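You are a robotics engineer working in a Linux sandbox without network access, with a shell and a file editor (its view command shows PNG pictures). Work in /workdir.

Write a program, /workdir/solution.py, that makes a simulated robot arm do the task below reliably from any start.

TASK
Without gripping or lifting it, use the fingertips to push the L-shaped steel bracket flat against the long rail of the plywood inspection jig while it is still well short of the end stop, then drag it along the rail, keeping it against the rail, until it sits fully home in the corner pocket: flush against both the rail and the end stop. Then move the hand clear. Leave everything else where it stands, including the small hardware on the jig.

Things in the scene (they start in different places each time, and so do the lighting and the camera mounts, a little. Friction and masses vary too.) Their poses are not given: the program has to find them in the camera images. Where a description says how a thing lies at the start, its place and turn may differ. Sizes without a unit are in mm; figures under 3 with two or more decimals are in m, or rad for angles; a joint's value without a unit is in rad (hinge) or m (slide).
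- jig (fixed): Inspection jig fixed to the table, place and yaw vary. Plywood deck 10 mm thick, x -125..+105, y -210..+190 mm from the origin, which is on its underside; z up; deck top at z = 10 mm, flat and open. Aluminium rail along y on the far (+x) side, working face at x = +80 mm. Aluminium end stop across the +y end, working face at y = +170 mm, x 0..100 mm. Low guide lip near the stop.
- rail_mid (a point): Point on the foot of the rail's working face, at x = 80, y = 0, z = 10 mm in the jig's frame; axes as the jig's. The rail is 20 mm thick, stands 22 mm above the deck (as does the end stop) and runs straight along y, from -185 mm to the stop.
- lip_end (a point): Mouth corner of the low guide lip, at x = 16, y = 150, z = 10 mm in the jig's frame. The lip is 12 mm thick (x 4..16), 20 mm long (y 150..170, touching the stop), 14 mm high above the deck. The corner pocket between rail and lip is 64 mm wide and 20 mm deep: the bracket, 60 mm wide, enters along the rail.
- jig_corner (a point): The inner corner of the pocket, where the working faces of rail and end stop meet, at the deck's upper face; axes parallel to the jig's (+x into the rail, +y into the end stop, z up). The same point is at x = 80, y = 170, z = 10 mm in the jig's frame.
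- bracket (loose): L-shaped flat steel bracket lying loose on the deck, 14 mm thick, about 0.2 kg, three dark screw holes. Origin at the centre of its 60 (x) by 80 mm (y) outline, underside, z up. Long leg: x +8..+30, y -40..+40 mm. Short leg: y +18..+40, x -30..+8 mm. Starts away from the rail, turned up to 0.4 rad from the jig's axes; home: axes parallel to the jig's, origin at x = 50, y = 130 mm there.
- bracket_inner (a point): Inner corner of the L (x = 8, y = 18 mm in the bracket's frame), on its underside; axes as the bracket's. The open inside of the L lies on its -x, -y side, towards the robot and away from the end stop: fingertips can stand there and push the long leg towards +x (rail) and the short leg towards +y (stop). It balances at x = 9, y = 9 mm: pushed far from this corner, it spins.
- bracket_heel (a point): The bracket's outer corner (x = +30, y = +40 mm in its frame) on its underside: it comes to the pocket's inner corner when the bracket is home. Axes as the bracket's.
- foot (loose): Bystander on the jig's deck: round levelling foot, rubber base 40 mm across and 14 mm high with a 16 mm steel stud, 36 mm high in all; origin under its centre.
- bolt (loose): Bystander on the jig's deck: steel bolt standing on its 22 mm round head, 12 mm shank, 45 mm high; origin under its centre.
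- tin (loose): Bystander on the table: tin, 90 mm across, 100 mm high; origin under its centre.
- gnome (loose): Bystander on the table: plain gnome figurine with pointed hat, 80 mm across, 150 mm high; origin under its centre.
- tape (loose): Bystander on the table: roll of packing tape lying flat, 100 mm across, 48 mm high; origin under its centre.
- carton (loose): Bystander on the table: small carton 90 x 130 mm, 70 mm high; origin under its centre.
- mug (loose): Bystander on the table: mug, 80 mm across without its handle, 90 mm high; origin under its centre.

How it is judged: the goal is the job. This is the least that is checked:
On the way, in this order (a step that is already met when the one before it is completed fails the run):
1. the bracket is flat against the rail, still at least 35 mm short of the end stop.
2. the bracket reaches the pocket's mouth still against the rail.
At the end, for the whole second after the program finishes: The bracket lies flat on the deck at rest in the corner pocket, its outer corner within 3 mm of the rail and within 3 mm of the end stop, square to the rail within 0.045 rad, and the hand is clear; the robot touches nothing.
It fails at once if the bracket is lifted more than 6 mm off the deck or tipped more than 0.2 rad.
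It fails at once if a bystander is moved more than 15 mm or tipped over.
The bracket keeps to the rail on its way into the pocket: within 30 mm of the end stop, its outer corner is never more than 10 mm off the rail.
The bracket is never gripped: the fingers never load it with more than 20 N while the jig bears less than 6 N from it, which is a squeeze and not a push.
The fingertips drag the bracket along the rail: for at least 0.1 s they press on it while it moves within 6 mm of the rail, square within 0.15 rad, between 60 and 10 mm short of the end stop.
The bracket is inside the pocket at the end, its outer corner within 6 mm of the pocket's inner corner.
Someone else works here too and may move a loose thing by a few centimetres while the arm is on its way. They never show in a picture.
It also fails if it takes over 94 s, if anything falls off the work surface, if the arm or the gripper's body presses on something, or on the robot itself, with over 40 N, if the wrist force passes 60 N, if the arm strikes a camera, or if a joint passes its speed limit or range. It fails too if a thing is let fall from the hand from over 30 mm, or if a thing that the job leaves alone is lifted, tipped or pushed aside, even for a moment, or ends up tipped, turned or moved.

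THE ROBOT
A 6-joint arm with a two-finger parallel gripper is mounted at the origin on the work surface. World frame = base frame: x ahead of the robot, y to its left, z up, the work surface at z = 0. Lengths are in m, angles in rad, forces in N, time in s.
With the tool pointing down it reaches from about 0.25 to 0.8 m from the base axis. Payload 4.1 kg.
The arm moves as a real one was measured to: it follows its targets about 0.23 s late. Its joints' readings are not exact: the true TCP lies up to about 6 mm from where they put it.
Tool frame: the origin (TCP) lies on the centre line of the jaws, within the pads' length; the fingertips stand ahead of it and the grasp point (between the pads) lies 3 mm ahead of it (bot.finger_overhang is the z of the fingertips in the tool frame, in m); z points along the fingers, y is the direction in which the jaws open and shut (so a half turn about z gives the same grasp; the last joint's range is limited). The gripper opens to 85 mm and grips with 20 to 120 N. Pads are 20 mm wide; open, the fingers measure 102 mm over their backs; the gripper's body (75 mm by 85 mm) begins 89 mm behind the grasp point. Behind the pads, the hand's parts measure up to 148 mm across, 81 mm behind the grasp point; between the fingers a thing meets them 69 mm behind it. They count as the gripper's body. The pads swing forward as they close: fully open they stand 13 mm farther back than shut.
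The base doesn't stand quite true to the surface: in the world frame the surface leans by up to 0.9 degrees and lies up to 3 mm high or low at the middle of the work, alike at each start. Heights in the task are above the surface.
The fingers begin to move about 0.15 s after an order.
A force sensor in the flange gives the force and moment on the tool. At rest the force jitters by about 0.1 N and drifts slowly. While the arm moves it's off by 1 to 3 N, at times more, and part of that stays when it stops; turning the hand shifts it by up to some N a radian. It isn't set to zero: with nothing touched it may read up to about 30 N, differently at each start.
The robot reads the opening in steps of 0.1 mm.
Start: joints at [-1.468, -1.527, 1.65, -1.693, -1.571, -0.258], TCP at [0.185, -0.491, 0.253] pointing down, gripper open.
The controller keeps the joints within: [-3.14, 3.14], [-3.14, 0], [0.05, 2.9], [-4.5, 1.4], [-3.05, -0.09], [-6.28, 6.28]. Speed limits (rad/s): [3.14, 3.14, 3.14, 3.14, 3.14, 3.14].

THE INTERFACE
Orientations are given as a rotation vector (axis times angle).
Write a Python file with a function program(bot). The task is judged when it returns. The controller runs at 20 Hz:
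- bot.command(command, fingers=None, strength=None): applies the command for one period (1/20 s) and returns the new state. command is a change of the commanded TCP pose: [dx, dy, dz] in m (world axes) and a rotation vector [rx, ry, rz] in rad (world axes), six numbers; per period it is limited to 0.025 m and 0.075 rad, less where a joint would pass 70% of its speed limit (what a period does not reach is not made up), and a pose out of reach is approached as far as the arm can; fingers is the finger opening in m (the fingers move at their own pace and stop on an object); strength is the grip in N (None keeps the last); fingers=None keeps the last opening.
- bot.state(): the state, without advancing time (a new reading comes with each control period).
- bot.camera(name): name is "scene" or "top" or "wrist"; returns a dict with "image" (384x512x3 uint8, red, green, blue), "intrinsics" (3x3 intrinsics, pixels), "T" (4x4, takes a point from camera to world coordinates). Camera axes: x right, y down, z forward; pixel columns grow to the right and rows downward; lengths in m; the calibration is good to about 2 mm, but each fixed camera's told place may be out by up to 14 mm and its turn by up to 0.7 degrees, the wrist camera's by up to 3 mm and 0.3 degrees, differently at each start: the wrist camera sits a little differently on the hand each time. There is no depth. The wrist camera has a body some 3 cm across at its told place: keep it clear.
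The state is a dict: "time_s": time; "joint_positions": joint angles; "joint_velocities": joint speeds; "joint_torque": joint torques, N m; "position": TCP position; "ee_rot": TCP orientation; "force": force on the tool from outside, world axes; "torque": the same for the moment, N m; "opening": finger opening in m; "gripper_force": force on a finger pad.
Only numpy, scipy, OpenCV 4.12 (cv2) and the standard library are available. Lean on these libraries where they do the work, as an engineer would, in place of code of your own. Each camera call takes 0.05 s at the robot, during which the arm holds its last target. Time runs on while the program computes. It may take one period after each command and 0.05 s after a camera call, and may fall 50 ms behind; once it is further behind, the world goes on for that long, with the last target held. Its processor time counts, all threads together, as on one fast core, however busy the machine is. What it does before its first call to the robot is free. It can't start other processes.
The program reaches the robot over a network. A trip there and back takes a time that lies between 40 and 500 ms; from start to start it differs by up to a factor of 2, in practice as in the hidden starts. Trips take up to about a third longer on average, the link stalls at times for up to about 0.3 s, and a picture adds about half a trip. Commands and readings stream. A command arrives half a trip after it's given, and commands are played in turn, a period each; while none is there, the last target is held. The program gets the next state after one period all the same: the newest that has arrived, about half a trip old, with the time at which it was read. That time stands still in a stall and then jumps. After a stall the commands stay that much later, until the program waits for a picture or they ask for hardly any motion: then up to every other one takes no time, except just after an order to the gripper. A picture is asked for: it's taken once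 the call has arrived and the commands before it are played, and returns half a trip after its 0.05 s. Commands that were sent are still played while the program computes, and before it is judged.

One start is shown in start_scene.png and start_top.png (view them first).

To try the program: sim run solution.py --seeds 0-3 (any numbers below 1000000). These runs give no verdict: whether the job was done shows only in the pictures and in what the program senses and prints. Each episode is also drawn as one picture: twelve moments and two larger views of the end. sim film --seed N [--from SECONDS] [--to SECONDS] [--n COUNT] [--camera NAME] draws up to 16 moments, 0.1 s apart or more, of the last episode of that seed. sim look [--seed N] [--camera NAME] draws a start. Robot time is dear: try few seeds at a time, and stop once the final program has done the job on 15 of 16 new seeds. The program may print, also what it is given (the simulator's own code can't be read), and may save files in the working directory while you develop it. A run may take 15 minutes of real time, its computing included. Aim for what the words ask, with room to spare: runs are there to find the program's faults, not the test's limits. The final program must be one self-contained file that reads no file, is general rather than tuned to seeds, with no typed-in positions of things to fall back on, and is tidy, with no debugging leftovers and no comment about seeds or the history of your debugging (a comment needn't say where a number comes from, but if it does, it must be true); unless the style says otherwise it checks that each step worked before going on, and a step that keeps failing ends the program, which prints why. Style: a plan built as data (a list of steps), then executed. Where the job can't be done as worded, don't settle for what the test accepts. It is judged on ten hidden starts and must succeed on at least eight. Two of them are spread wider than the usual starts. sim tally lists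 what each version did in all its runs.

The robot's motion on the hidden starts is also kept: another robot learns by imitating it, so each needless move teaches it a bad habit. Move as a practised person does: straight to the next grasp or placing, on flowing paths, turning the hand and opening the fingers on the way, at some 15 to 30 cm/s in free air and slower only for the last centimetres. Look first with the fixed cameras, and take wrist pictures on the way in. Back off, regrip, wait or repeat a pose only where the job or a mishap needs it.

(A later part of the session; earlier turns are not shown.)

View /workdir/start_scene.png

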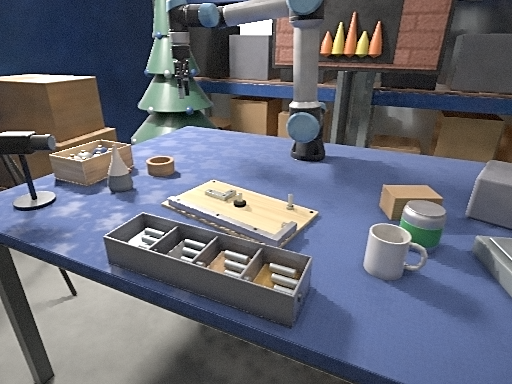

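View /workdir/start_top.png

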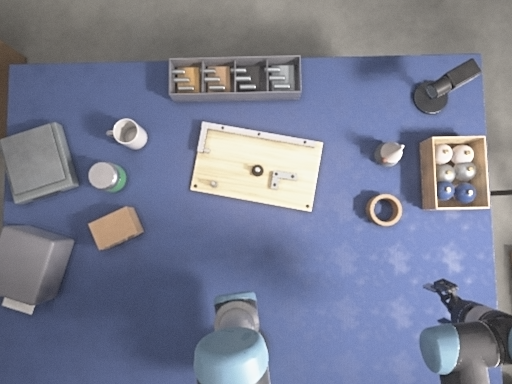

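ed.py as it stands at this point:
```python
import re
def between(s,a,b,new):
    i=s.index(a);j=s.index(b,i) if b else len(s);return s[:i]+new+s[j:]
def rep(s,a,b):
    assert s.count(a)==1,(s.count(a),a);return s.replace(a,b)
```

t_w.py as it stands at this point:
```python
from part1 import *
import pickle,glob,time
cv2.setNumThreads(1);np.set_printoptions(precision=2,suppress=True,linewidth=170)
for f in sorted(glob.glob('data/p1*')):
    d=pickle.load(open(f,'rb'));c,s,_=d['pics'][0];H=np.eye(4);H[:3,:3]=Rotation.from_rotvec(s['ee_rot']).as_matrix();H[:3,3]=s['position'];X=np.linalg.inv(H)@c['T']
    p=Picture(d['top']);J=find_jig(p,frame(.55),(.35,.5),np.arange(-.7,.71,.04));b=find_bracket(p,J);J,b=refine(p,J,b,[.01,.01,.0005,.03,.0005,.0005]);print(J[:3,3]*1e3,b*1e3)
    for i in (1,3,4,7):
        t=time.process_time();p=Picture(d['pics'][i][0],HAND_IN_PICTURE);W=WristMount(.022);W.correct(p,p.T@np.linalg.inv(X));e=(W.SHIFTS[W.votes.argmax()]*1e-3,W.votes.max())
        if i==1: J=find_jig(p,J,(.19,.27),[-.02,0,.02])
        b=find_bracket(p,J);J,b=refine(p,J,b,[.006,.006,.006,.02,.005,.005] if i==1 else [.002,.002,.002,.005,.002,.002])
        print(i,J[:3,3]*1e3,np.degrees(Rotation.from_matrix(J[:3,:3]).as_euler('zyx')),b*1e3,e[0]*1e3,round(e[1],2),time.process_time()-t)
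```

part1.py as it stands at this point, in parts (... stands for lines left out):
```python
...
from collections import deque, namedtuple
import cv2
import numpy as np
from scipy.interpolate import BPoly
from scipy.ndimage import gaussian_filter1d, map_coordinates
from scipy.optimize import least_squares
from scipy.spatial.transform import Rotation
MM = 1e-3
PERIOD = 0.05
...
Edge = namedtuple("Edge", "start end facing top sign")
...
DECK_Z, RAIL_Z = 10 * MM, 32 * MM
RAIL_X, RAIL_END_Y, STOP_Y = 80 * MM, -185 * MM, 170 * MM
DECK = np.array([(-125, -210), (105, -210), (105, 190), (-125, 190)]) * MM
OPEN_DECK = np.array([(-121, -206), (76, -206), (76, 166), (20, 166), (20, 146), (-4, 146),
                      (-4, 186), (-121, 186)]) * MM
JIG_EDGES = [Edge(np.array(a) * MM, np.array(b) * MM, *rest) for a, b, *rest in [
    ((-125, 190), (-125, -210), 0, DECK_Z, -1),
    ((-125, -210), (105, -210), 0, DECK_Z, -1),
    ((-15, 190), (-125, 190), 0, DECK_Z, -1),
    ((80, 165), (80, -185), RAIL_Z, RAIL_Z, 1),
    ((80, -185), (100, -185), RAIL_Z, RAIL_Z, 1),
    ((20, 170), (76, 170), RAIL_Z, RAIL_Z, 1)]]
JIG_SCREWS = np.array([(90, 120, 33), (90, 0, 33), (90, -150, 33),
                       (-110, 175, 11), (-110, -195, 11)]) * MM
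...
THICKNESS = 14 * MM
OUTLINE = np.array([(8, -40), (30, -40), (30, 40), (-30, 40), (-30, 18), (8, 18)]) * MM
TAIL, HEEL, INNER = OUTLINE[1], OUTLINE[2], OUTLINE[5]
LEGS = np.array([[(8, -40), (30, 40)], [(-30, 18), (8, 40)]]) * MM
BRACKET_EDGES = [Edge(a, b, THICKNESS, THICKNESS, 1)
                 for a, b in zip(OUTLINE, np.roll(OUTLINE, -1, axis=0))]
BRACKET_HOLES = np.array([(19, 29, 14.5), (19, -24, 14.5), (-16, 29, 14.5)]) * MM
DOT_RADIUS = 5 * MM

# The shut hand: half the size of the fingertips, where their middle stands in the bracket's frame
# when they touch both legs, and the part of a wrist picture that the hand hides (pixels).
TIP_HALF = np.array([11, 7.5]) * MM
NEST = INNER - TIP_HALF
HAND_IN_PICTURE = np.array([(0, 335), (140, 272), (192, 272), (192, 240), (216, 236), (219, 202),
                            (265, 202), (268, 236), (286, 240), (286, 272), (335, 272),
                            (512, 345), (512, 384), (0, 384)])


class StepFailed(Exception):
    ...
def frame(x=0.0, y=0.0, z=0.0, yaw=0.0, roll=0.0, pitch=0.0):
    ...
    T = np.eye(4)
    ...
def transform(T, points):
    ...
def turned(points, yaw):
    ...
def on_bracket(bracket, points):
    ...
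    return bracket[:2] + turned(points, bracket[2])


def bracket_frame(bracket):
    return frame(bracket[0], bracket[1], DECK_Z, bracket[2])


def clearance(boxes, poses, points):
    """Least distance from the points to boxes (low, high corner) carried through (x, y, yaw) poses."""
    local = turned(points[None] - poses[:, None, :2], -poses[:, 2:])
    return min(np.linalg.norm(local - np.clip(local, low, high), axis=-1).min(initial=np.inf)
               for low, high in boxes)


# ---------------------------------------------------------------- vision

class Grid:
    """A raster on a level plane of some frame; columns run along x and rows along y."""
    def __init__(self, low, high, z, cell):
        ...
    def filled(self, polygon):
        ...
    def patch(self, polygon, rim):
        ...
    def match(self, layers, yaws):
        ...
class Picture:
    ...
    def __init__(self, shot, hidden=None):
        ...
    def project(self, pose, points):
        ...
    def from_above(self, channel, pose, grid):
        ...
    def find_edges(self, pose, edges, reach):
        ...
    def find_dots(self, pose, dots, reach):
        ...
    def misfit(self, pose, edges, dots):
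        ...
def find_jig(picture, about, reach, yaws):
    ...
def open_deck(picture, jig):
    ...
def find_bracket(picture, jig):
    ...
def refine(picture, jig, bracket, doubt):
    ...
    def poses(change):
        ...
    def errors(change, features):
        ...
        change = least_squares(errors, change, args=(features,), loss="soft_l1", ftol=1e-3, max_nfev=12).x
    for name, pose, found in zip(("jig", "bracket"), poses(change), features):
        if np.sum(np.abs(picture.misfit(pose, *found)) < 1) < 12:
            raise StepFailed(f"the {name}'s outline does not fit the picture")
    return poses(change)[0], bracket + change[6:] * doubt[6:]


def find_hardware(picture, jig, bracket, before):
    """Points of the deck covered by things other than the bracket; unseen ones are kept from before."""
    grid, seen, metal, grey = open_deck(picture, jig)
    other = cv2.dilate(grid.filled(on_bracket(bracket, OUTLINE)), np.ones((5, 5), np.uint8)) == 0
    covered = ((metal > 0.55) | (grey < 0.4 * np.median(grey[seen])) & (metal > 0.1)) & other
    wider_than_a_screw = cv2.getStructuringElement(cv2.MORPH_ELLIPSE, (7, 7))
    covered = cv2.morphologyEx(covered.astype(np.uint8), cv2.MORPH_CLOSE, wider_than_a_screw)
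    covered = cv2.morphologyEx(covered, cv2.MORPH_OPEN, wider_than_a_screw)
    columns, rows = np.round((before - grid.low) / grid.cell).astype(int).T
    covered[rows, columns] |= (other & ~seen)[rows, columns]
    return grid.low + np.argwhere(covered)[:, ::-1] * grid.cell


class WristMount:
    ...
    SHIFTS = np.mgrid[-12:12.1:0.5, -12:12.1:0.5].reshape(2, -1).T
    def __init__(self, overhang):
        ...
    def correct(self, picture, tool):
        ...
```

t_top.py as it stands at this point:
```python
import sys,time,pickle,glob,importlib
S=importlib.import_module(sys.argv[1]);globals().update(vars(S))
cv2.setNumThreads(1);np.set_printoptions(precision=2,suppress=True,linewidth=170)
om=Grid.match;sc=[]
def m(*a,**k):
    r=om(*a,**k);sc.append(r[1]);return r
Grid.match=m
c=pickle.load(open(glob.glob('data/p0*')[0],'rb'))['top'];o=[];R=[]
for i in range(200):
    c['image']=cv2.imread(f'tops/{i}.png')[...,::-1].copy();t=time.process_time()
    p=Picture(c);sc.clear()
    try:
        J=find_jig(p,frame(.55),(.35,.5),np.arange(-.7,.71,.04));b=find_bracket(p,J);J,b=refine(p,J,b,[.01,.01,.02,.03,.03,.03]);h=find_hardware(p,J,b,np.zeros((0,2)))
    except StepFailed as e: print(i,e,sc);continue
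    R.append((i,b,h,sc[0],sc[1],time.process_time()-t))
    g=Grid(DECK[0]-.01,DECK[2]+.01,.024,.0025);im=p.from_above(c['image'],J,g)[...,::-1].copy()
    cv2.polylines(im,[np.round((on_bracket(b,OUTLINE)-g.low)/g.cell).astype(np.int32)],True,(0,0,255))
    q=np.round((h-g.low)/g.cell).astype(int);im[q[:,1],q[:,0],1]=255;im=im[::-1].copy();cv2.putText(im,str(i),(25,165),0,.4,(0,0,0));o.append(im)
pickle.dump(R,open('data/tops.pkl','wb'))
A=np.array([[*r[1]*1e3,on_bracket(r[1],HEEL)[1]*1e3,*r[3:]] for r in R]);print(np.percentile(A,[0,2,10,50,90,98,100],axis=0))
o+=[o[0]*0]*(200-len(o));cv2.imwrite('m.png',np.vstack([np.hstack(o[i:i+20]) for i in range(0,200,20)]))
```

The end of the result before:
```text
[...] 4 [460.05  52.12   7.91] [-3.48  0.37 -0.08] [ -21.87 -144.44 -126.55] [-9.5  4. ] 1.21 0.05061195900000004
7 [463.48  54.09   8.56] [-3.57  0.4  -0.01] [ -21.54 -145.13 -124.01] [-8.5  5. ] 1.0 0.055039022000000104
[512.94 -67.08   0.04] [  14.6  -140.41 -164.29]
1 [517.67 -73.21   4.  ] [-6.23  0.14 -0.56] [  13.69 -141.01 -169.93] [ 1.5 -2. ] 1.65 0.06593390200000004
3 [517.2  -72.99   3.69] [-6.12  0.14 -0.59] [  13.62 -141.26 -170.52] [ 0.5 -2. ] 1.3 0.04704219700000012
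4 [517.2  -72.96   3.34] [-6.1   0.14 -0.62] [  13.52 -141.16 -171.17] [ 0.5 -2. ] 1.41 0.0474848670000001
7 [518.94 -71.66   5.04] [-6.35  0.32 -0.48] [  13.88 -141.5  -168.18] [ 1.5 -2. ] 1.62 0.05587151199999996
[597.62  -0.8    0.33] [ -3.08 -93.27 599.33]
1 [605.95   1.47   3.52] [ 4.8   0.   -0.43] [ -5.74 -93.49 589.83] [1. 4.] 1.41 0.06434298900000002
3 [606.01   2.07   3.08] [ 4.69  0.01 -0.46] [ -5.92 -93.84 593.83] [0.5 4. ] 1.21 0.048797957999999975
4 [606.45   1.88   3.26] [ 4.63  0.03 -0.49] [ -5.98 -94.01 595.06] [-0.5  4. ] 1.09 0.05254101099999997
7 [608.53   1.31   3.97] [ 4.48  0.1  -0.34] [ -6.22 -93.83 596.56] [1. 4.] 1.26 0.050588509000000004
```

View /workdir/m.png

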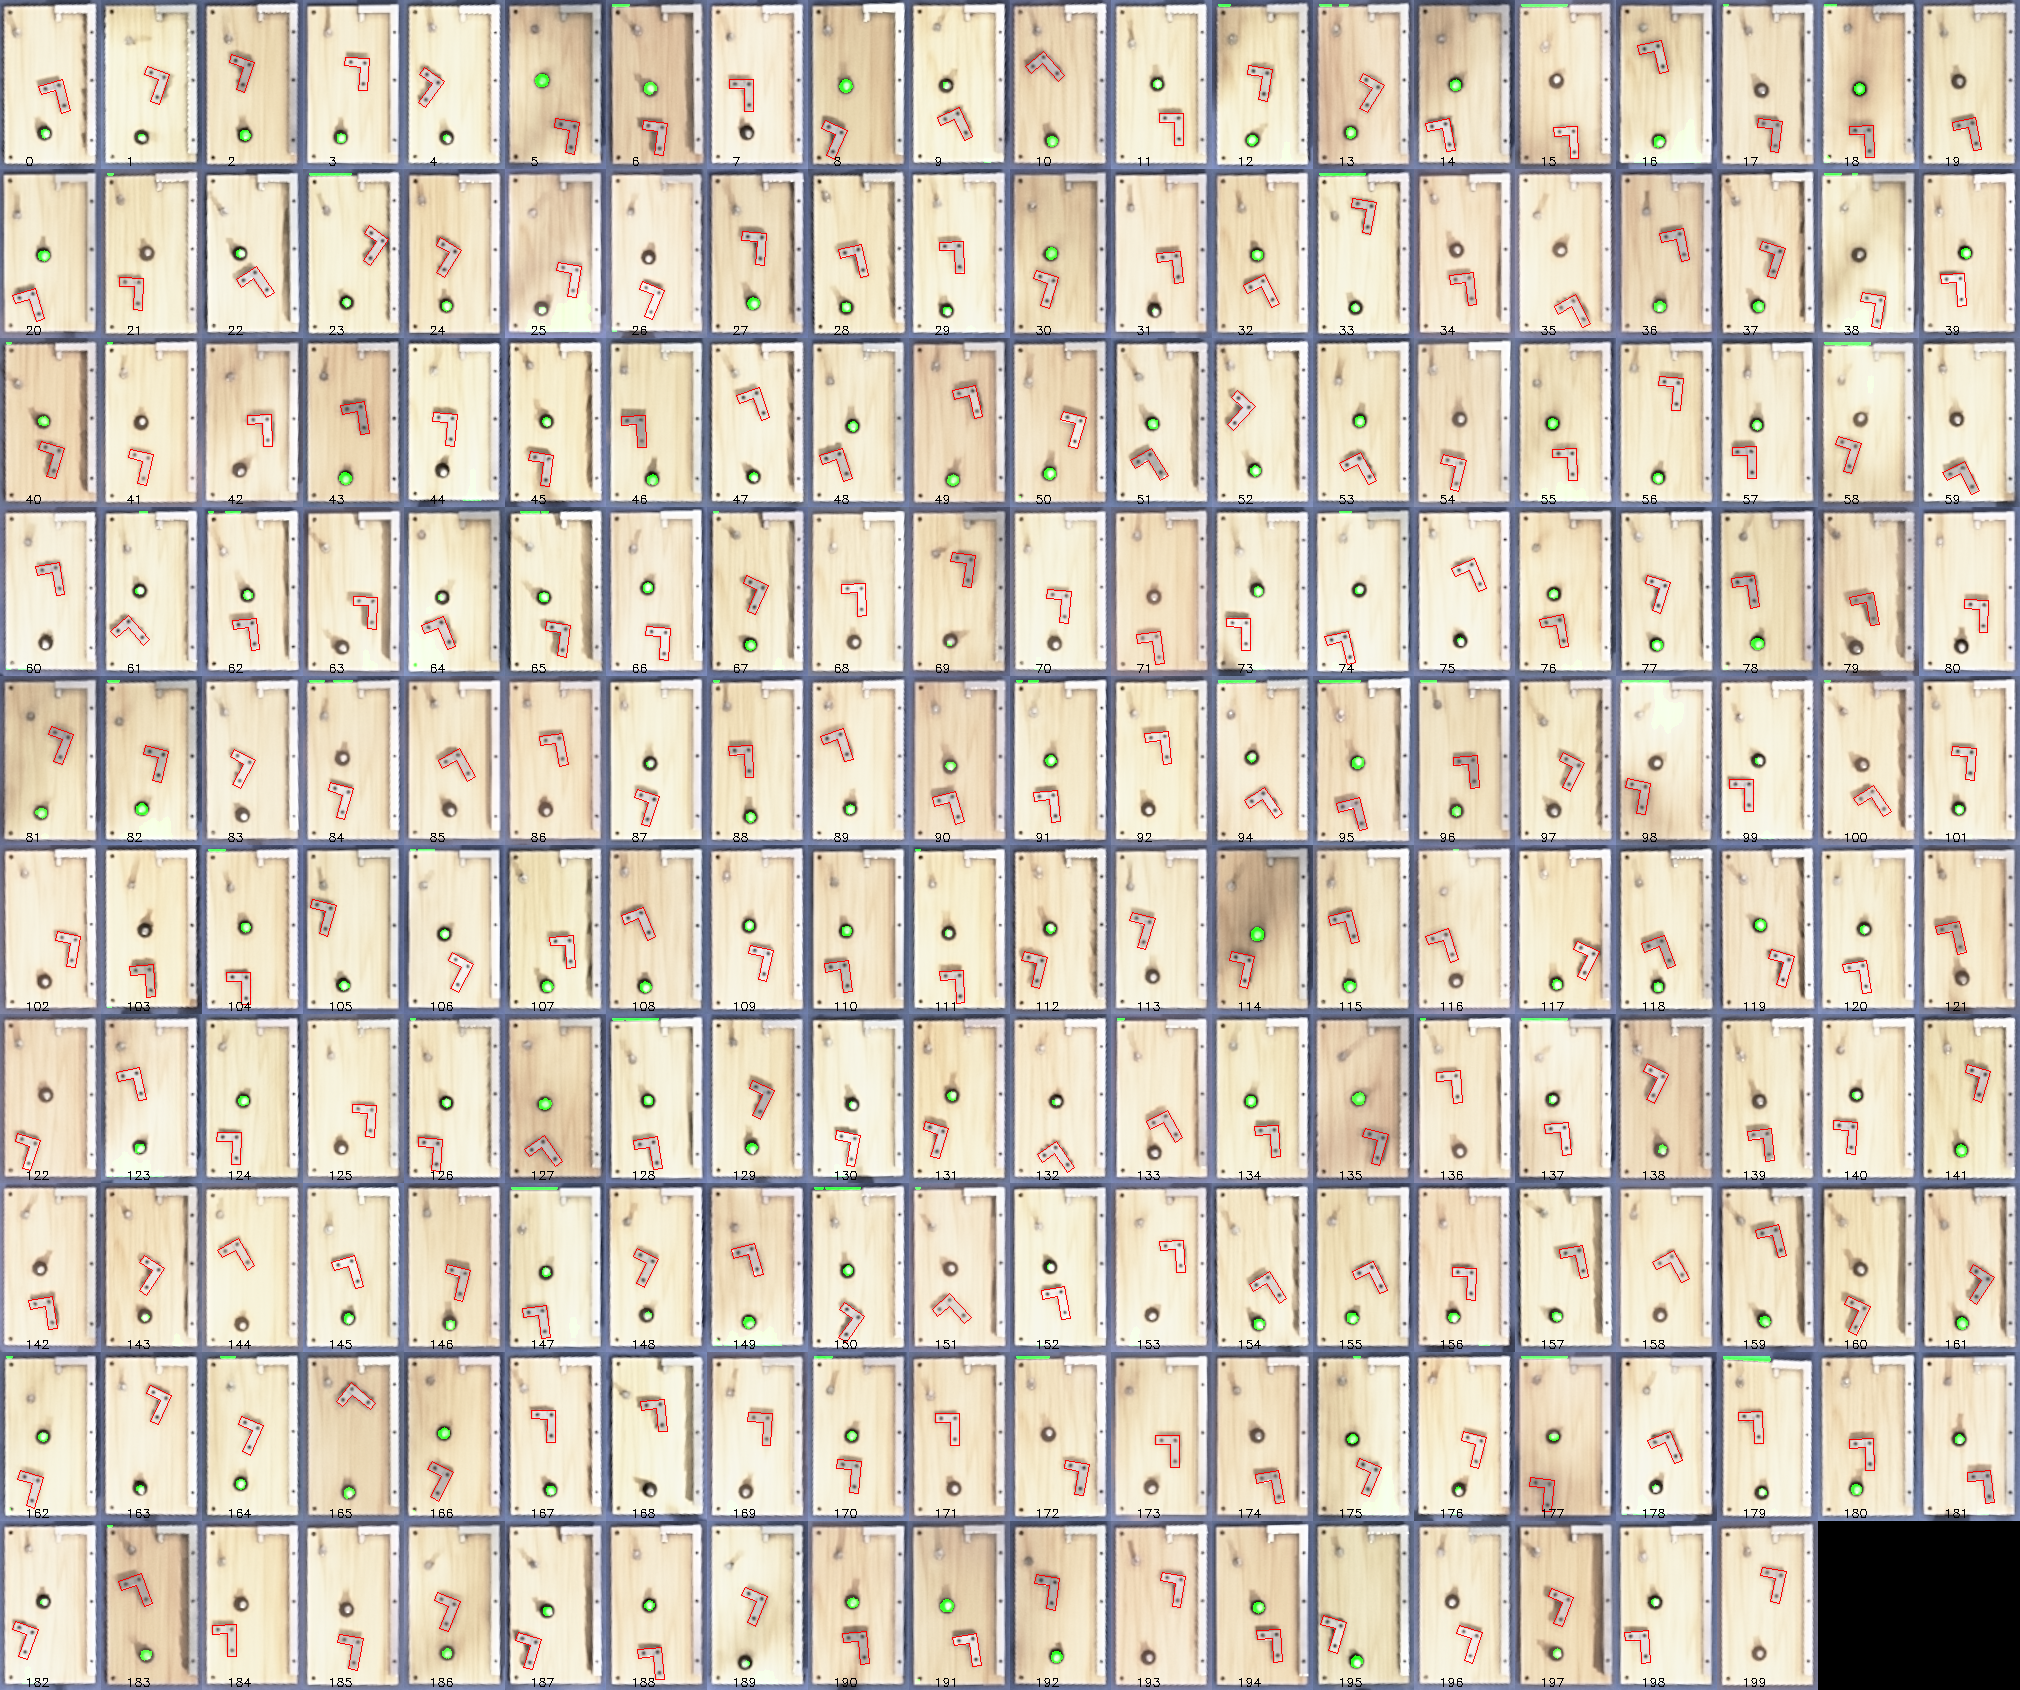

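```bash
cd /workdir; cat > e2.py <<'E'
from ed import *
s=open('part1.py').read()
s=rep(s,'DOT_RADIUS = 5 * MM\n','''DOT_RADIUS = 5 * MM

# The small hardware on the deck: radius of each piece, the larger first.
HARDWARE = {"foot": 20 * MM, "bolt": 11 * MM}
''')
s=rep(s,'''def clearance(boxes, poses, points):
    """Least distance from the points to boxes (low, high corner) carried through (x, y, yaw) poses."""
    local = turned(points[None] - poses[:, None, :2], -poses[:, 2:])
    return min(np.linalg.norm(local - np.clip(local, low, high), axis=-1).min(initial=np.inf)
               for low, high in boxes)
''','''def circle(radius):
    return turned([radius, 0], np.linspace(0, 2 * np.pi, 24, endpoint=False))


def clearance(boxes, poses, hardware):
    """Least gap between the hardware and boxes (low, high corner) carried through (x, y, yaw) poses."""
    gaps = [np.inf]
    for name, place in hardware.items():
        local = turned(place - poses[:, :2], -poses[:, 2])
        gaps += [np.linalg.norm(local - np.clip(local, low, high), axis=1).min() - HARDWARE[name]
                 for low, high in boxes]
    return min(gaps)
''')
s=between(s,'def find_hardware',None,'''def find_hardware(picture, jig, bracket):
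    """The places of those pieces of small hardware that this picture shows."""
    grid, seen, metal, grey = open_deck(picture, jig)
    dark = np.clip(1 - grey / np.median(grey[seen]), 0, 1)
    free = seen & (cv2.dilate(grid.filled(on_bracket(bracket, OUTLINE)), np.ones((7, 7), np.uint8)) == 0)
    places = {}
    for (name, radius), evidence in zip(HARDWARE.items(), (dark, metal)):
        _, inside, rim = grid.patch(circle(radius), 6 * MM)
        place, score = grid.match([(evidence * free, inside / inside.sum() - rim / rim.sum())], [0])
        if score > 0.3:
            places[name] = place[:2]
            free &= grid.filled(place[:2] + circle(2 * radius)) == 0
    return places


class WristMount:
    """Corrects the wrist camera's told place from where it sees the shut fingertips."""

    SHIFTS = np.mgrid[-11:11.1:0.5, -11:11.1:0.5].reshape(2, -1).T

    def __init__(self, overhang):
        self.overhang = overhang
        self.votes = np.zeros(len(self.SHIFTS))

    def correct(self, picture, tool):
        def brightness(start, end):
            """Log brightness, per shift, along a line on the fingers' near face: (y, back from the tip)."""
            line = [(TIP_HALF[0], y, self.overhang - back) for y, back in np.linspace(start, end, 10)]
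            pixels = picture.project(tool, line) + self.SHIFTS[:, None]
            return np.log(map_coordinates(picture.grey, [pixels[..., 1], pixels[..., 0]], order=1) + 5)

        def lengthwise(y):
            return brightness((y, 3 * MM), (y, 22 * MM))

        def across(back, half_width):
            return brightness((-half_width, back), (half_width, back))

        side, seam = TIP_HALF[1], lengthwise(0)
        contrasts = [np.minimum(lengthwise(-2.5 * MM), lengthwise(2.5 * MM)) - seam,
                     np.abs(lengthwise(side + 0.7 * MM) - lengthwise(side - 0.7 * MM)),
                     np.abs(lengthwise(-side + 0.7 * MM) - lengthwise(-side - 0.7 * MM)),
                     np.abs(across(-2 * MM, 0.8 * side) - across(2 * MM, 0.8 * side)),
                     np.abs(across(-2 * MM, 0.5 * MM) - across(2 * MM, 0.5 * MM))]
        self.votes += np.log(np.maximum(np.mean(contrasts, axis=2), 0) + 0.05).sum(axis=0)
        depth = transform(np.linalg.solve(picture.T, tool), [TIP_HALF[0], 0, self.overhang])[2]
        picture.T = picture.T @ frame(*-self.SHIFTS[self.votes.argmax()] * depth / picture.K[0, 0])


''')
open('part1.py','w').write(s)
s=open('t_top.py').read()
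s=rep(s,'J,b=refine(p,J,b,[.01,.01,.02,.03,.03,.03]);h=find_hardware(p,J,b,np.zeros((0,2)))','h=find_hardware(p,J,b)')
s=rep(s,'q=np.round((h-g.low)/g.cell).astype(int);im[q[:,1],q[:,0],1]=255;','[cv2.circle(im,np.round((q-g.low)/g.cell).astype(int),int(HARDWARE[n]/g.cell),(0,200,0)) for n,q in h.items()];')
open('t_top.py','w').write(s+"print(sum('foot' in r[2] for r in R),sum('bolt' in r[2] for r in R),[r[0] for r in R if any(v[0]>0 for v in r[2].values())])\n")
E
python3 e2.py; python3 t_top.py part1; python3 t_w.py
cat > rec.py <<'E'


import pickle as _pk
_program = program
class _Rec:
    def __init__(s, bot): s.b=bot; s.log=[]; s.pics=[]; s.finger_overhang=bot.finger_overhang; s.s0=bot.state(); s.p=s.s0['position'].copy()
    def state(s): return s.b.state()
    def command(s, c, **k):
        r=s.b.command(c, **k); s.p=s.p+np.array(c[:3]); s.log.append((s.p, r)); return r
    def camera(s, n):
        c=s.b.camera(n); s.pics.append((n, c, s.b.state(), len(s.log))); return c
def program(bot):
    np.set_printoptions(precision=2, suppress=True, linewidth=170)
    r=_Rec(bot)
    try: _program(r)
    finally:
        name='data/r_%d.pkl' % int(abs(r.pics[0][1]['T'][:3,3].sum())*1e6); print(name)
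        _pk.dump(dict(log=r.log, pics=r.pics, s0=r.s0), open(name,'wb'))
E
cat part1.py > probe2.py; cat >> probe2.py <<'E'
def yaw_of(T): return np.arctan2(T[1,0],T[0,0])
def program(bot):
    st=bot.state();H=np.eye(4);H[:3,:3]=Rotation.from_rotvec(st['ee_rot']).as_matrix();H[:3,3]=st['position']
    X=np.linalg.solve(H,bot.camera('wrist')['T']);W=WristMount(.022)
    p=Picture(bot.camera('top'));J=find_jig(p,frame(.55),(.35,.5),np.arange(-.7,.71,.04));b=find_bracket(p,J)
    A=dict(p=st['position'],R=Rotation.from_rotvec(st['ee_rot']),f0=0)
    def here(): return np.r_[transform(np.linalg.inv(J),A['p'])-[0,0,.032],yaw_of(A['R'].as_matrix())-yaw_of(J)]
    def send(q,pr=False):
        p=transform(J,q[:3]+[0,0,.032]);R=Rotation.from_euler('xz',[np.pi,q[3]+yaw_of(J)])
        s=bot.command(np.r_[p-A['p'],(R*A['R'].inv()).as_rotvec()],fingers=0.);A.update(p=p,R=R)
        f=(s['force']-A['f0'])@J[:3,:3]
        if pr: print(round(s['time_s'],2),q[:3]*1e3,(transform(np.linalg.inv(J),s['position'])-[0,0,.032])*1e3,f)
        return f
    def move(q,T,pr=0):
        a=here()
        for i,u in enumerate(np.linspace(0,1,int(T*20)+1)[1:]): send(a+(q-a)*u*u*(3-2*u),pr and i%pr==0)
    def look(first=False,g=None):
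        nonlocal J,b
        p=Picture(bot.camera('wrist'),HAND_IN_PICTURE);W.correct(p,p.T@np.linalg.inv(X))
        if first: J=find_jig(p,J,(.19,.27),[-.03,-.015,0,.015,.03])
        b=find_bracket(p,J) if g is None else g
        J,b=refine(p,J,b,[.006,.006,.006,.02,.005,.005] if first else [.002,.002,.002,.005,.002,.002])
        print('look',J[:3,3]*1e3,b*1e3,W.SHIFTS[W.votes.argmax()],find_hardware(p,J,b),'tip in bracket',(transform(np.linalg.inv(J@bracket_frame(b)),bot.state()['position'])-[0,0,.022])*1e3)
    ent=lambda h:np.r_[on_bracket(b,NEST-.006),h,b[2]]
    move(ent(.13),2.6);look(True);move(ent(.05),.8);look();move(ent(.006),1.2);move(here(),.5);A['f0']=bot.state()['force']
    move(np.r_[on_bracket(b,NEST),.006,b[2]],.5);q=here();move(np.r_[.044,q[1]+(.044-q[0])*np.tan(.25+b[2]/2),.006,0],1.5,4);q=here()
    for i in range(100):
        q[0]+=.0001
        if send(q,i%2==0)[0]<-7: break
    move(q,1.5,3);look(g=np.r_[.05,q[1]-NEST[1],0]);q=here();q[1]+=.04;move(q,1.5,2);move(q,.6,3)
    q[1]=.136;q[0]-=.0005;move(q,4,4)
    for i in range(100):
        q[1]+=.0001
        if send(q,i%2==0)[1]<-12: break
    move(q,1.5,3);look(g=np.r_[.05,.13,0]);q=here();q[:2]-=.004;move(q,.5,2);q[2]=.12;move(q,1.2,4);look()
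E
cat rec.py >> probe2.py; sim run probe2.py --seeds 3
```

```text
[[ -93.   -168.   -700.   -133.93    0.77    0.37    0.06]
 [ -85.04 -156.08 -600.   -118.53    0.83    0.53    0.06]
 [ -67.2  -144.   -400.   -107.19    0.89    0.64    0.06]
 [ -25.    -77.      0.    -39.64    0.94    0.79    0.07]
 [  11.     20.2   400.     59.45    0.95    0.9     0.07]
 [  21.12   54.08  602.     94.85    0.96    0.96    0.07]
 [  31.     84.    900.    124.36    0.96    1.      0.07]]
198 97 [9, 13, 16, 20, 25, 42, 51, 67, 73, 81, 107, 137, 141, 154, 156, 160, 175, 181, 187]
[450.4   57.58   0.14] [ -17.62 -144.04 -122.7 ]
1 [461.31  58.2    7.96] [-3.54  0.34 -0.09] [ -21.7  -144.75 -126.4 ] [2. 4.] -7.59 0.07763012999999985
3 [461.21  58.32   8.02] [-3.48  0.35 -0.09] [ -21.76 -144.46 -125.93] [2. 4.] -7.28 0.05121679900000009
4 [461.34  58.63   7.9 ] [-3.47  0.35 -0.09] [ -21.86 -144.43 -126.71] [2.5 4. ] -7.02 0.04896402700000002
7 [463.52  59.91   8.61] [-3.57  0.39 -0.02] [ -21.54 -145.13 -123.93] [2.  4.5] -7.24 0.05283593099999995
[512.94 -67.08   0.04] [  14.6  -140.41 -164.29]
1 [517.67 -73.21   4.  ] [-6.23  0.14 -0.56] [  13.69 -141.01 -169.93] [ 1.5 -2. ] -4.62 0.06876975299999999
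3 [517.27 -72.72   3.69] [-6.12  0.14 -0.59] [  13.62 -141.26 -170.48] [ 1. -2.] -6.12 0.05190240999999984
4 [517.28 -72.69   3.34] [-6.1   0.14 -0.62] [  13.52 -141.16 -171.17] [ 1. -2.] -5.77 0.05056757799999989
7 [518.93 -71.65   5.11] [-6.35  0.33 -0.46] [  13.88 -141.49 -168.34] [ 1.5 -2. ] -4.66 0.06118950700000014
[597.62  -0.8    0.33] [ -3.08 -93.27 599.33]
1 [605.97   1.52   3.57] [ 4.79 -0.01 -0.41] [ -5.74 -93.53 590.07] [1. 4.] -5.36 0.06922854299999992
3 [605.85   2.29   3.12] [ 4.69  0.   -0.44] [ -5.92 -93.84 593.86] [1. 4.] -6.27 0.05565912300000009
4 [605.72   2.35   3.33] [ 4.63  0.02 -0.48] [ -5.99 -93.98 594.87] [1.  3.5] -7.27 0.05472007199999984
7 [608.53   1.31   3.99] [ 4.49  0.09 -0.33] [ -6.22 -93.83 596.53] [1. 4.] -5.77 0.05608017299999979
seed 3: stopped at 24.72 s: the program stopped with an error, or used up its computing time (24.72 s, 0.21 s of it while the program computed)
  peaks (forces smoothed over 0.04 s; joint_speed as a share of its limit): {'wrist_N': 21.74, 'joint_speed': 0.26}
  printed:
    look [577.3   -2.47   6.78] [ -3.19  15.98 -65.68] [-0.5  3. ] {'foot': array([-0.04, -0.14]), 'bolt': array([-0.07,  0.12])} tip in bracket [-15.28  -3.17 123.49]
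    look [577.33  -1.99   6.42] [ -3.36  15.87 -62.96] [-0.5  3. ] {'foot': array([-0.04, -0.14]), 'bolt': array([-0.11, -0.16])} tip in bracket [-9.04  3.98 53.78]
    7.38 [-5.54 26.57  6.  ] [-11.37  21.53   6.01] [-0.28 -0.21  0.16]
    7.59 [-2.02 27.36  6.  ] [-8.63 23.94  6.01] [-0.07 -0.55  0.01]
    7.77 [ 5.04 28.92  6.  ] [-6.59 25.7   5.98] [-0.62 -0.73  0.28]
    7.97 [14.21 30.96  6.  ] [-3.99 26.79  6.  ] [-1.11 -0.1   0.22]
    8.18 [24.09 33.15  6.  ] [ 1.59 28.1   6.03] [-1.22 -1.18  0.6 ]
    8.39 [33.27 35.19  6.  ] [ 9.95 29.95  6.06] [-1.67 -1.21  1.63]
    8.57 [40.32 36.76  6.  ] [18.57 31.86  6.06] [-0.55 -0.42  0.99]
    8.73 [43.84 37.54  6.  ] [26.1  33.53  6.06] [-1.29 -0.02  0.56]
    8.88 [44.1  37.57  6.  ] [32.65 35.    6.05] [-1.31 -0.97  0.74]
    8.96 [44.3  37.57  6.  ] [35.53 35.64  6.05] [-0.46 -0.4   0.77]
    9.04 [44.5  37.57  6.  ] [38.29 36.25  6.04] [-1.04  0.24  0.97]
    9.21 [44.7  37.57  6.  ] [42.05 37.1   6.03] [-1.46 -0.46  1.34]
    9.31 [44.9  37.57  6.  ] [43.15 37.34  6.03] [-1.72 -0.49  1.23]
    9.41 [45.1  37.57  6.  ] [43.77 37.46  6.04] [-1.5  -0.12  0.85]
    9.51 [45.3  37.57  6.  ] [44.12 37.51  6.03] [-1.27 -0.24  1.09]
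    9.61 [45.5  37.57  6.  ] [44.4  37.54  6.04] [-1.67 -0.36  1.12]
    9.68 [45.7  37.57  6.  ] [44.55 37.54  6.03] [-1.32 -0.54  0.97]
    9.8 [45.9  37.57  6.  ] [44.82 37.56  6.03] [-1.42 -0.28  1.12]
    9.9 [46.1  37.57  6.  ] [45.02 37.57  6.04] [-1.44 -0.23  1.34]
    10.01 [46.3  37.57  6.  ] [45.23 37.57  6.04] [-1.4  -0.31  1.15]
    10.1 [46.5  37.57  6.  ] [45.42 37.57  6.04] [-1.02  0.06  1.15]
    10.18 [46.7  37.57  6.  ] [45.57 37.57  6.04] [-1.44 -0.02  1.29]
    10.3 [46.9  37.57  6.  ] [45.72 37.56  6.03] [-3.67 -0.37  2.88]
    10.41 [47.1  37.57  6.  ] [45.79 37.57  6.01] [-5.76 -0.29  4.14]
    10.51 [47.2  37.57  6.  ] [45.85 37.57  6.  ] [-7.9  -0.29  5.73]
    10.62 [47.2  37.57  6.  ] [45.92 37.57  5.99] [-10.35  -0.1    6.92]
    10.8 [47.2  37.57  6.  ] [46.03 37.57  5.97] [-14.02  -0.06   9.8 ]
    10.94 [47.2  37.57  6.  ] [46.09 37.57  5.96] [-15.83  -0.49  11.17]
    11.07 [47.2  37.57  6.  ] [46.11 37.58  5.96] [-16.66  -0.24  11.35]
    11.24 [47.2  37.57  6.  ] [46.12 37.58  5.96] [-16.9   -0.24  11.74]
    11.39 [47.2  37.57  6.  ] [46.12 37.58  5.96] [-17.08  -0.41  11.86]
    11.55 [47.2  37.57  6.  ] [46.12 37.58  5.96] [-17.03  -0.36  11.52]
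    11.67 [47.2  37.57  6.  ] [46.12 37.58  5.96] [-16.93  -0.16  11.57]
    11.85 [47.2  37.57  6.  ] [46.12 37.58  5.96] [-17.05  -0.32  11.62]
    look [577.91  -2.01   6.65] [50.06 28.47  0.13] [-1.   3.5] {} tip in bracket [-4.47  9.12  5.7 ]
    12.42 [46.67 37.71  5.75] [45.59 37.58  5.7 ] [-16.86  -0.06  11.66]
    12.51 [46.67 38.7   5.75] [45.59 37.59  5.7 ] [-17.35   0.03  11.65]
    12.57 [46.67 40.54  5.75] [45.59 37.59  5.7 ] [-16.93  -0.19  11.95]
    12.69 [46.67 43.1   5.75] [45.59 37.59  5.7 ] [-17.1   -0.09  11.72]
    12.78 [46.67 46.22  5.75] [45.59 37.66  5.71] [-17.05  -1.46  11.42]
    12.88 [46.67 49.77  5.75] [45.59 37.89  5.72] [-16.84  -4.71  10.8 ]
    12.97 [46.67 53.6   5.75] [45.6  38.47  5.73] [-16.56  -7.48  10.62]
    13.07 [46.67 57.58  5.75] [45.61 40.23  5.73] [-16.94  -8.11  10.86]
    13.18 [46.67 61.56  5.75] [45.63 42.71  5.75] [-16.31  -7.79  10.99]
    13.3 [46.67 65.39  5.75] [45.64 46.5   5.75] [-16.96  -8.25  11.07]
    13.41 [46.67 68.94  5.75] [45.66 50.05  5.77] [-16.44  -8.45  11.4 ]
    13.47 [46.67 72.06  5.75] [45.67 52.42  5.78] [-16.24  -8.27  11.62]
    13.57 [46.67 74.62  5.75] [45.69 55.86  5.8 ] [-16.96  -7.98  10.91]
    13.67 [46.67 76.46  5.75] [45.71 59.68  5.81] [-16.31  -8.13  11.9 ]
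    13.8 [46.67 77.45  5.75] [45.73 64.62  5.84] [-16.94  -8.39  12.56]
    13.9 [46.67 77.58  5.75] [45.75 67.98  5.85] [-16.44  -8.15  11.86]
    14.06 [46.67 77.58  5.75] [45.76 72.3   5.87] [-17.15  -7.86  12.58]
    14.18 [46.67 77.58  5.75] [45.77 74.52  5.88] [-15.92  -8.06  12.26]
    14.33 [46.67 77.58  5.75] [45.78 75.99  5.89] [-16.07  -7.73  12.48]
    14.49 [46.67 77.61  5.75] [45.78 76.42  5.89] [-15.68  -8.03  12.32]
    14.7 [46.67 78.24  5.75] [45.78 76.56  5.89] [-16.14  -8.07  12.3 ]
    14.87 [46.65 79.63  5.75] [45.78 76.59  5.89] [-16.3   -8.38  12.14]
    14.93 [46.64 81.71  5.75] [45.78 76.64  5.89] [-16.15  -8.2   12.31]
    15.29 [46.61 84.37  5.75] [45.78 77.84  5.89] [-15.88  -8.26  12.59]
    15.51 [46.59 87.54  5.75] [45.78 78.71  5.9 ] [-15.44  -8.23  12.09]
    15.63 [46.55 91.13  5.75] [45.79 79.75  5.9 ] [-15.27  -8.11  12.64]
    15.91 [46.52 95.05  5.75] [45.79 83.08  5.92] [-14.9   -8.09  12.15]
    16.11 [46.49 99.2   5.75] [45.8  86.17  5.94] [-15.26  -8.05  11.5 ]
    16.3 [ 46.45 103.51   5.75] [45.81 89.54  5.96] [-14.54  -8.06  12.78]
    16.51 [ 46.41 107.89   5.75] [45.81 93.55  5.97] [-14.58  -8.03  12.  ]
    16.71 [ 46.37 112.24   5.75] [45.82 97.68  5.99] [-13.94  -8.17  12.32]
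    16.91 [ 46.34 116.48   5.75] [ 45.83 101.98   6.01] [-13.46  -6.89  11.97]
    17.07 [ 46.3  120.53   5.75] [ 45.84 105.44   6.02] [-12.96  -6.98  11.91]
    17.28 [ 46.27 124.29   5.75] [ 45.84 110.17   6.04] [-12.14  -7.53  10.96]
    17.5 [ 46.24 127.68   5.75] [ 45.85 114.81   6.07] [-12.1   -7.17  11.26]
    17.7 [ 46.22 130.61   5.75] [ 45.86 118.9    6.08] [-10.77  -6.65  11.49]
    17.91 [ 46.2  132.99   5.75] [ 45.86 122.88   6.1 ] [-11.46  -6.64  10.9 ]
    18.11 [ 46.18 134.74   5.75] [ 45.85 126.44   6.  ] [-9.86 -6.38  9.  ]
    18.31 [ 46.17 135.76   5.75] [ 45.86 129.44   6.01] [-8.65 -5.84  9.48]
    18.51 [ 46.17 136.1    5.75] [ 45.87 131.89   6.03] [-8.37 -6.13  9.22]
    18.61 [ 46.17 136.3    5.75] [ 45.87 132.9    6.04] [-8.49 -5.74  9.01]
    18.71 [ 46.17 136.5    5.75] [ 45.85 133.8    5.98] [-7.24 -4.27  5.9 ]
    18.8 [ 46.17 136.7    5.75] [ 45.85 134.53   5.89] [-7.04 -4.32  6.41]
    18.91 [ 46.17 136.9    5.75] [ 45.85 135.11   5.89] [-6.62 -4.38  6.52]
    19.0 [ 46.17 137.1    5.75] [ 45.86 135.47   5.9 ] [-6.72 -4.51  6.43]
    19.1 [ 46.17 137.3    5.75] [ 45.85 135.75   5.89] [-6.78 -4.61  6.34]
    19.21 [ 46.17 137.5    5.75] [ 45.85 136.04   5.89] [-6.7  -4.49  6.34]
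    19.3 [ 46.17 137.7    5.75] [ 45.86 136.26   5.9 ] [-7.01 -4.47  6.63]
    19.4 [ 46.17 137.9    5.75] [ 45.86 136.46   5.9 ] [-6.94 -4.89  6.36]
    19.48 [ 46.17 138.1    5.75] [ 45.86 136.62   5.9 ] [-7.   -4.75  6.54]
    19.61 [ 46.17 138.3    5.75] [ 45.86 136.86   5.9 ] [-7.19 -4.66  6.69]
    19.68 [ 46.17 138.5    5.75] [ 45.86 137.     5.9 ] [-6.89 -4.55  6.89]
    19.81 [ 46.17 138.7    5.75] [ 45.86 137.25   5.9 ] [-6.77 -4.79  6.8 ]
    19.9 [ 46.17 138.9    5.75] [ 45.86 137.44   5.91] [-7.11 -4.5   6.87]
    19.99 [ 46.17 139.1    5.75] [ 45.86 137.61   5.91] [-6.82 -4.31  6.82]
    20.06 [ 46.17 139.3    5.75] [ 45.86 137.75   5.9 ] [-6.98 -4.25  6.84]
    20.18 [ 46.17 139.5    5.75] [ 45.87 138.     5.91] [-7.02 -4.84  6.62]
    20.27 [ 46.17 139.7    5.75] [ 45.86 138.18   5.91] [-7.21 -4.37  6.82]
    20.41 [ 46.17 139.9    5.75] [ 45.86 138.44   5.91] [-7.15 -4.3   6.72]
    20.48 [ 46.17 140.1    5.75] [ 45.86 138.58   5.9 ] [-7.08 -4.56  6.48]
    20.61 [ 46.17 140.3    5.75] [ 45.87 138.85   5.91] [-6.78 -4.26  7.02]
    20.71 [ 46.17 140.5    5.75] [ 45.87 139.05   5.91] [-6.95 -4.82  6.64]
    20.81 [ 46.17 140.7    5.75] [ 45.87 139.25   5.91] [-6.8  -4.46  6.56]
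    20.88 [ 46.17 140.9    5.75] [ 45.87 139.38   5.91] [-6.85 -4.41  6.8 ]
    21.0 [ 46.17 141.1    5.75] [ 45.87 139.63   5.92] [-6.94 -4.35  6.73]
    21.09 [ 46.17 141.3    5.75] [ 45.86 139.75   5.89] [-6.38 -5.56  4.7 ]
    21.21 [ 46.17 141.5    5.75] [ 45.85 139.97   5.74] [-4.67 -4.79  2.84]
    21.31 [ 46.17 141.7    5.75] [ 45.84 140.19   5.66] [-4.21 -4.91  2.17]
    21.41 [ 46.17 141.9    5.75] [ 45.84 140.42   5.59] [-3.66 -4.22  0.9 ]
    21.48 [ 46.17 142.1    5.75] [ 45.84 140.59   5.57] [-3.19 -4.66  0.51]
    21.61 [ 46.17 142.3    5.75] [ 45.83 140.88   5.53] [-3.45 -3.91  0.3 ]
    21.71 [ 46.17 142.5    5.75] [ 45.84 141.09   5.53] [-2.94 -4.22  0.26]
    21.75 [ 46.17 142.7    5.75] [ 45.84 141.18   5.53] [-3.26 -4.13  0.52]
    21.91 [ 46.17 142.9    5.75] [ 45.84 141.38   5.52] [-2.98 -5.32  0.33]
    22.01 [ 46.17 143.1    5.75] [ 45.84 141.47   5.51] [-3.16 -6.52  0.76]
    22.11 [ 46.17 143.3    5.75] [ 45.84 141.54   5.51] [-3.   -7.55  0.64]
    22.2 [ 46.17 143.5    5.75] [ 45.84 141.6    5.51] [-3.71 -7.86  0.46]
    22.3 [ 46.17 143.7    5.75] [ 45.85 141.68   5.51] [-3.74 -8.76  0.46]Traceback (most recent call last):
      File "/workdir/probe2.py", line 394, in program
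        try: _program(r)
             ~~~~~~~~^^^
      File "/workdir/probe2.py", line 379, in program
        move(q,1.5,3);look(g=np.r_[.05,.13,0]);q=here();q[:2]-=.004;move(q,.5,2);q[2]=.12;move(q,1.2,4);look()
                      ~~~~^^^^^^^^^^^^^^^^^^^^
      File "/workdir/probe2.py", line 366, in look
        J,b=refine(p,J,b,[.006,.006,.006,.02,.005,.005] if first else [.002,.002,.002,.005,.002,.002])
            ~~~~~~^^^^^^^^^^^^^^^^^^^^^^^^^^^^^^^^^^^^^^^^^^^^^^^^^^^^^^^^^^^^^^^^^^^^^^^^^^^^^^^^^^^^
      File "/workdir/probe2.py", line 293, in refine
        raise StepFailed(f"the {name}'s outline does not fit the picture")
    program.StepFailed: the bracket's outline does not fit the picture
    
    22.35 [ 46.17 143.9    5.75] [ 45.85 141.72   5.51] [-3.79 -9.25  0.85]
    22.51 [ 46.17 144.1    5.75] [ 45.85 141.84   5.51] [ -4.07 -10.66   0.82]
    22.61 [ 46.17 144.3    5.75] [ 45.85 141.91   5.5 ] [ -3.95 -11.92   0.77]
    22.71 [ 46.17 144.5    5.75] [ 45.86 141.99   5.5 ] [ -4.19 -12.37   1.05]
    22.76 [ 46.17 144.5    5.75] [ 45.86 142.02   5.5 ] [ -3.95 -12.96   0.87]
    22.91 [ 46.17 144.5    5.75] [ 45.86 142.13   5.5 ] [ -4.1  -14.38   0.84]
    23.03 [ 46.17 144.5    5.75] [ 45.86 142.21   5.5 ] [ -4.51 -15.71   1.07]
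    23.21 [ 46.17 144.5    5.75] [ 45.86 142.28   5.49] [ -4.5  -16.66   1.24]
    23.32 [ 46.17 144.5    5.75] [ 45.87 142.3    5.5 ] [ -4.39 -16.72   1.34]
    23.5 [ 46.17 144.5    5.75] [ 45.86 142.31   5.5 ] [ -4.33 -17.04   0.94]
    23.63 [ 46.17 144.5    5.75] [ 45.86 142.31   5.5 ] [ -4.54 -16.92   1.23]
    23.79 [ 46.17 144.5    5.75] [ 45.86 142.31   5.5 ] [ -4.65 -16.79   1.05]
    23.93 [ 46.17 144.5    5.75] [ 45.86 142.31   5.5 ] [ -4.7  -16.44   1.18]
    24.11 [ 46.17 144.5    5.75] [ 45.86 142.31   5.5 ] [ -4.54 -16.88   1.18]
    data/r_65049.pkl
seed 3 drawn, picture: /workdir/pics/film_5_3.png
1 run
```

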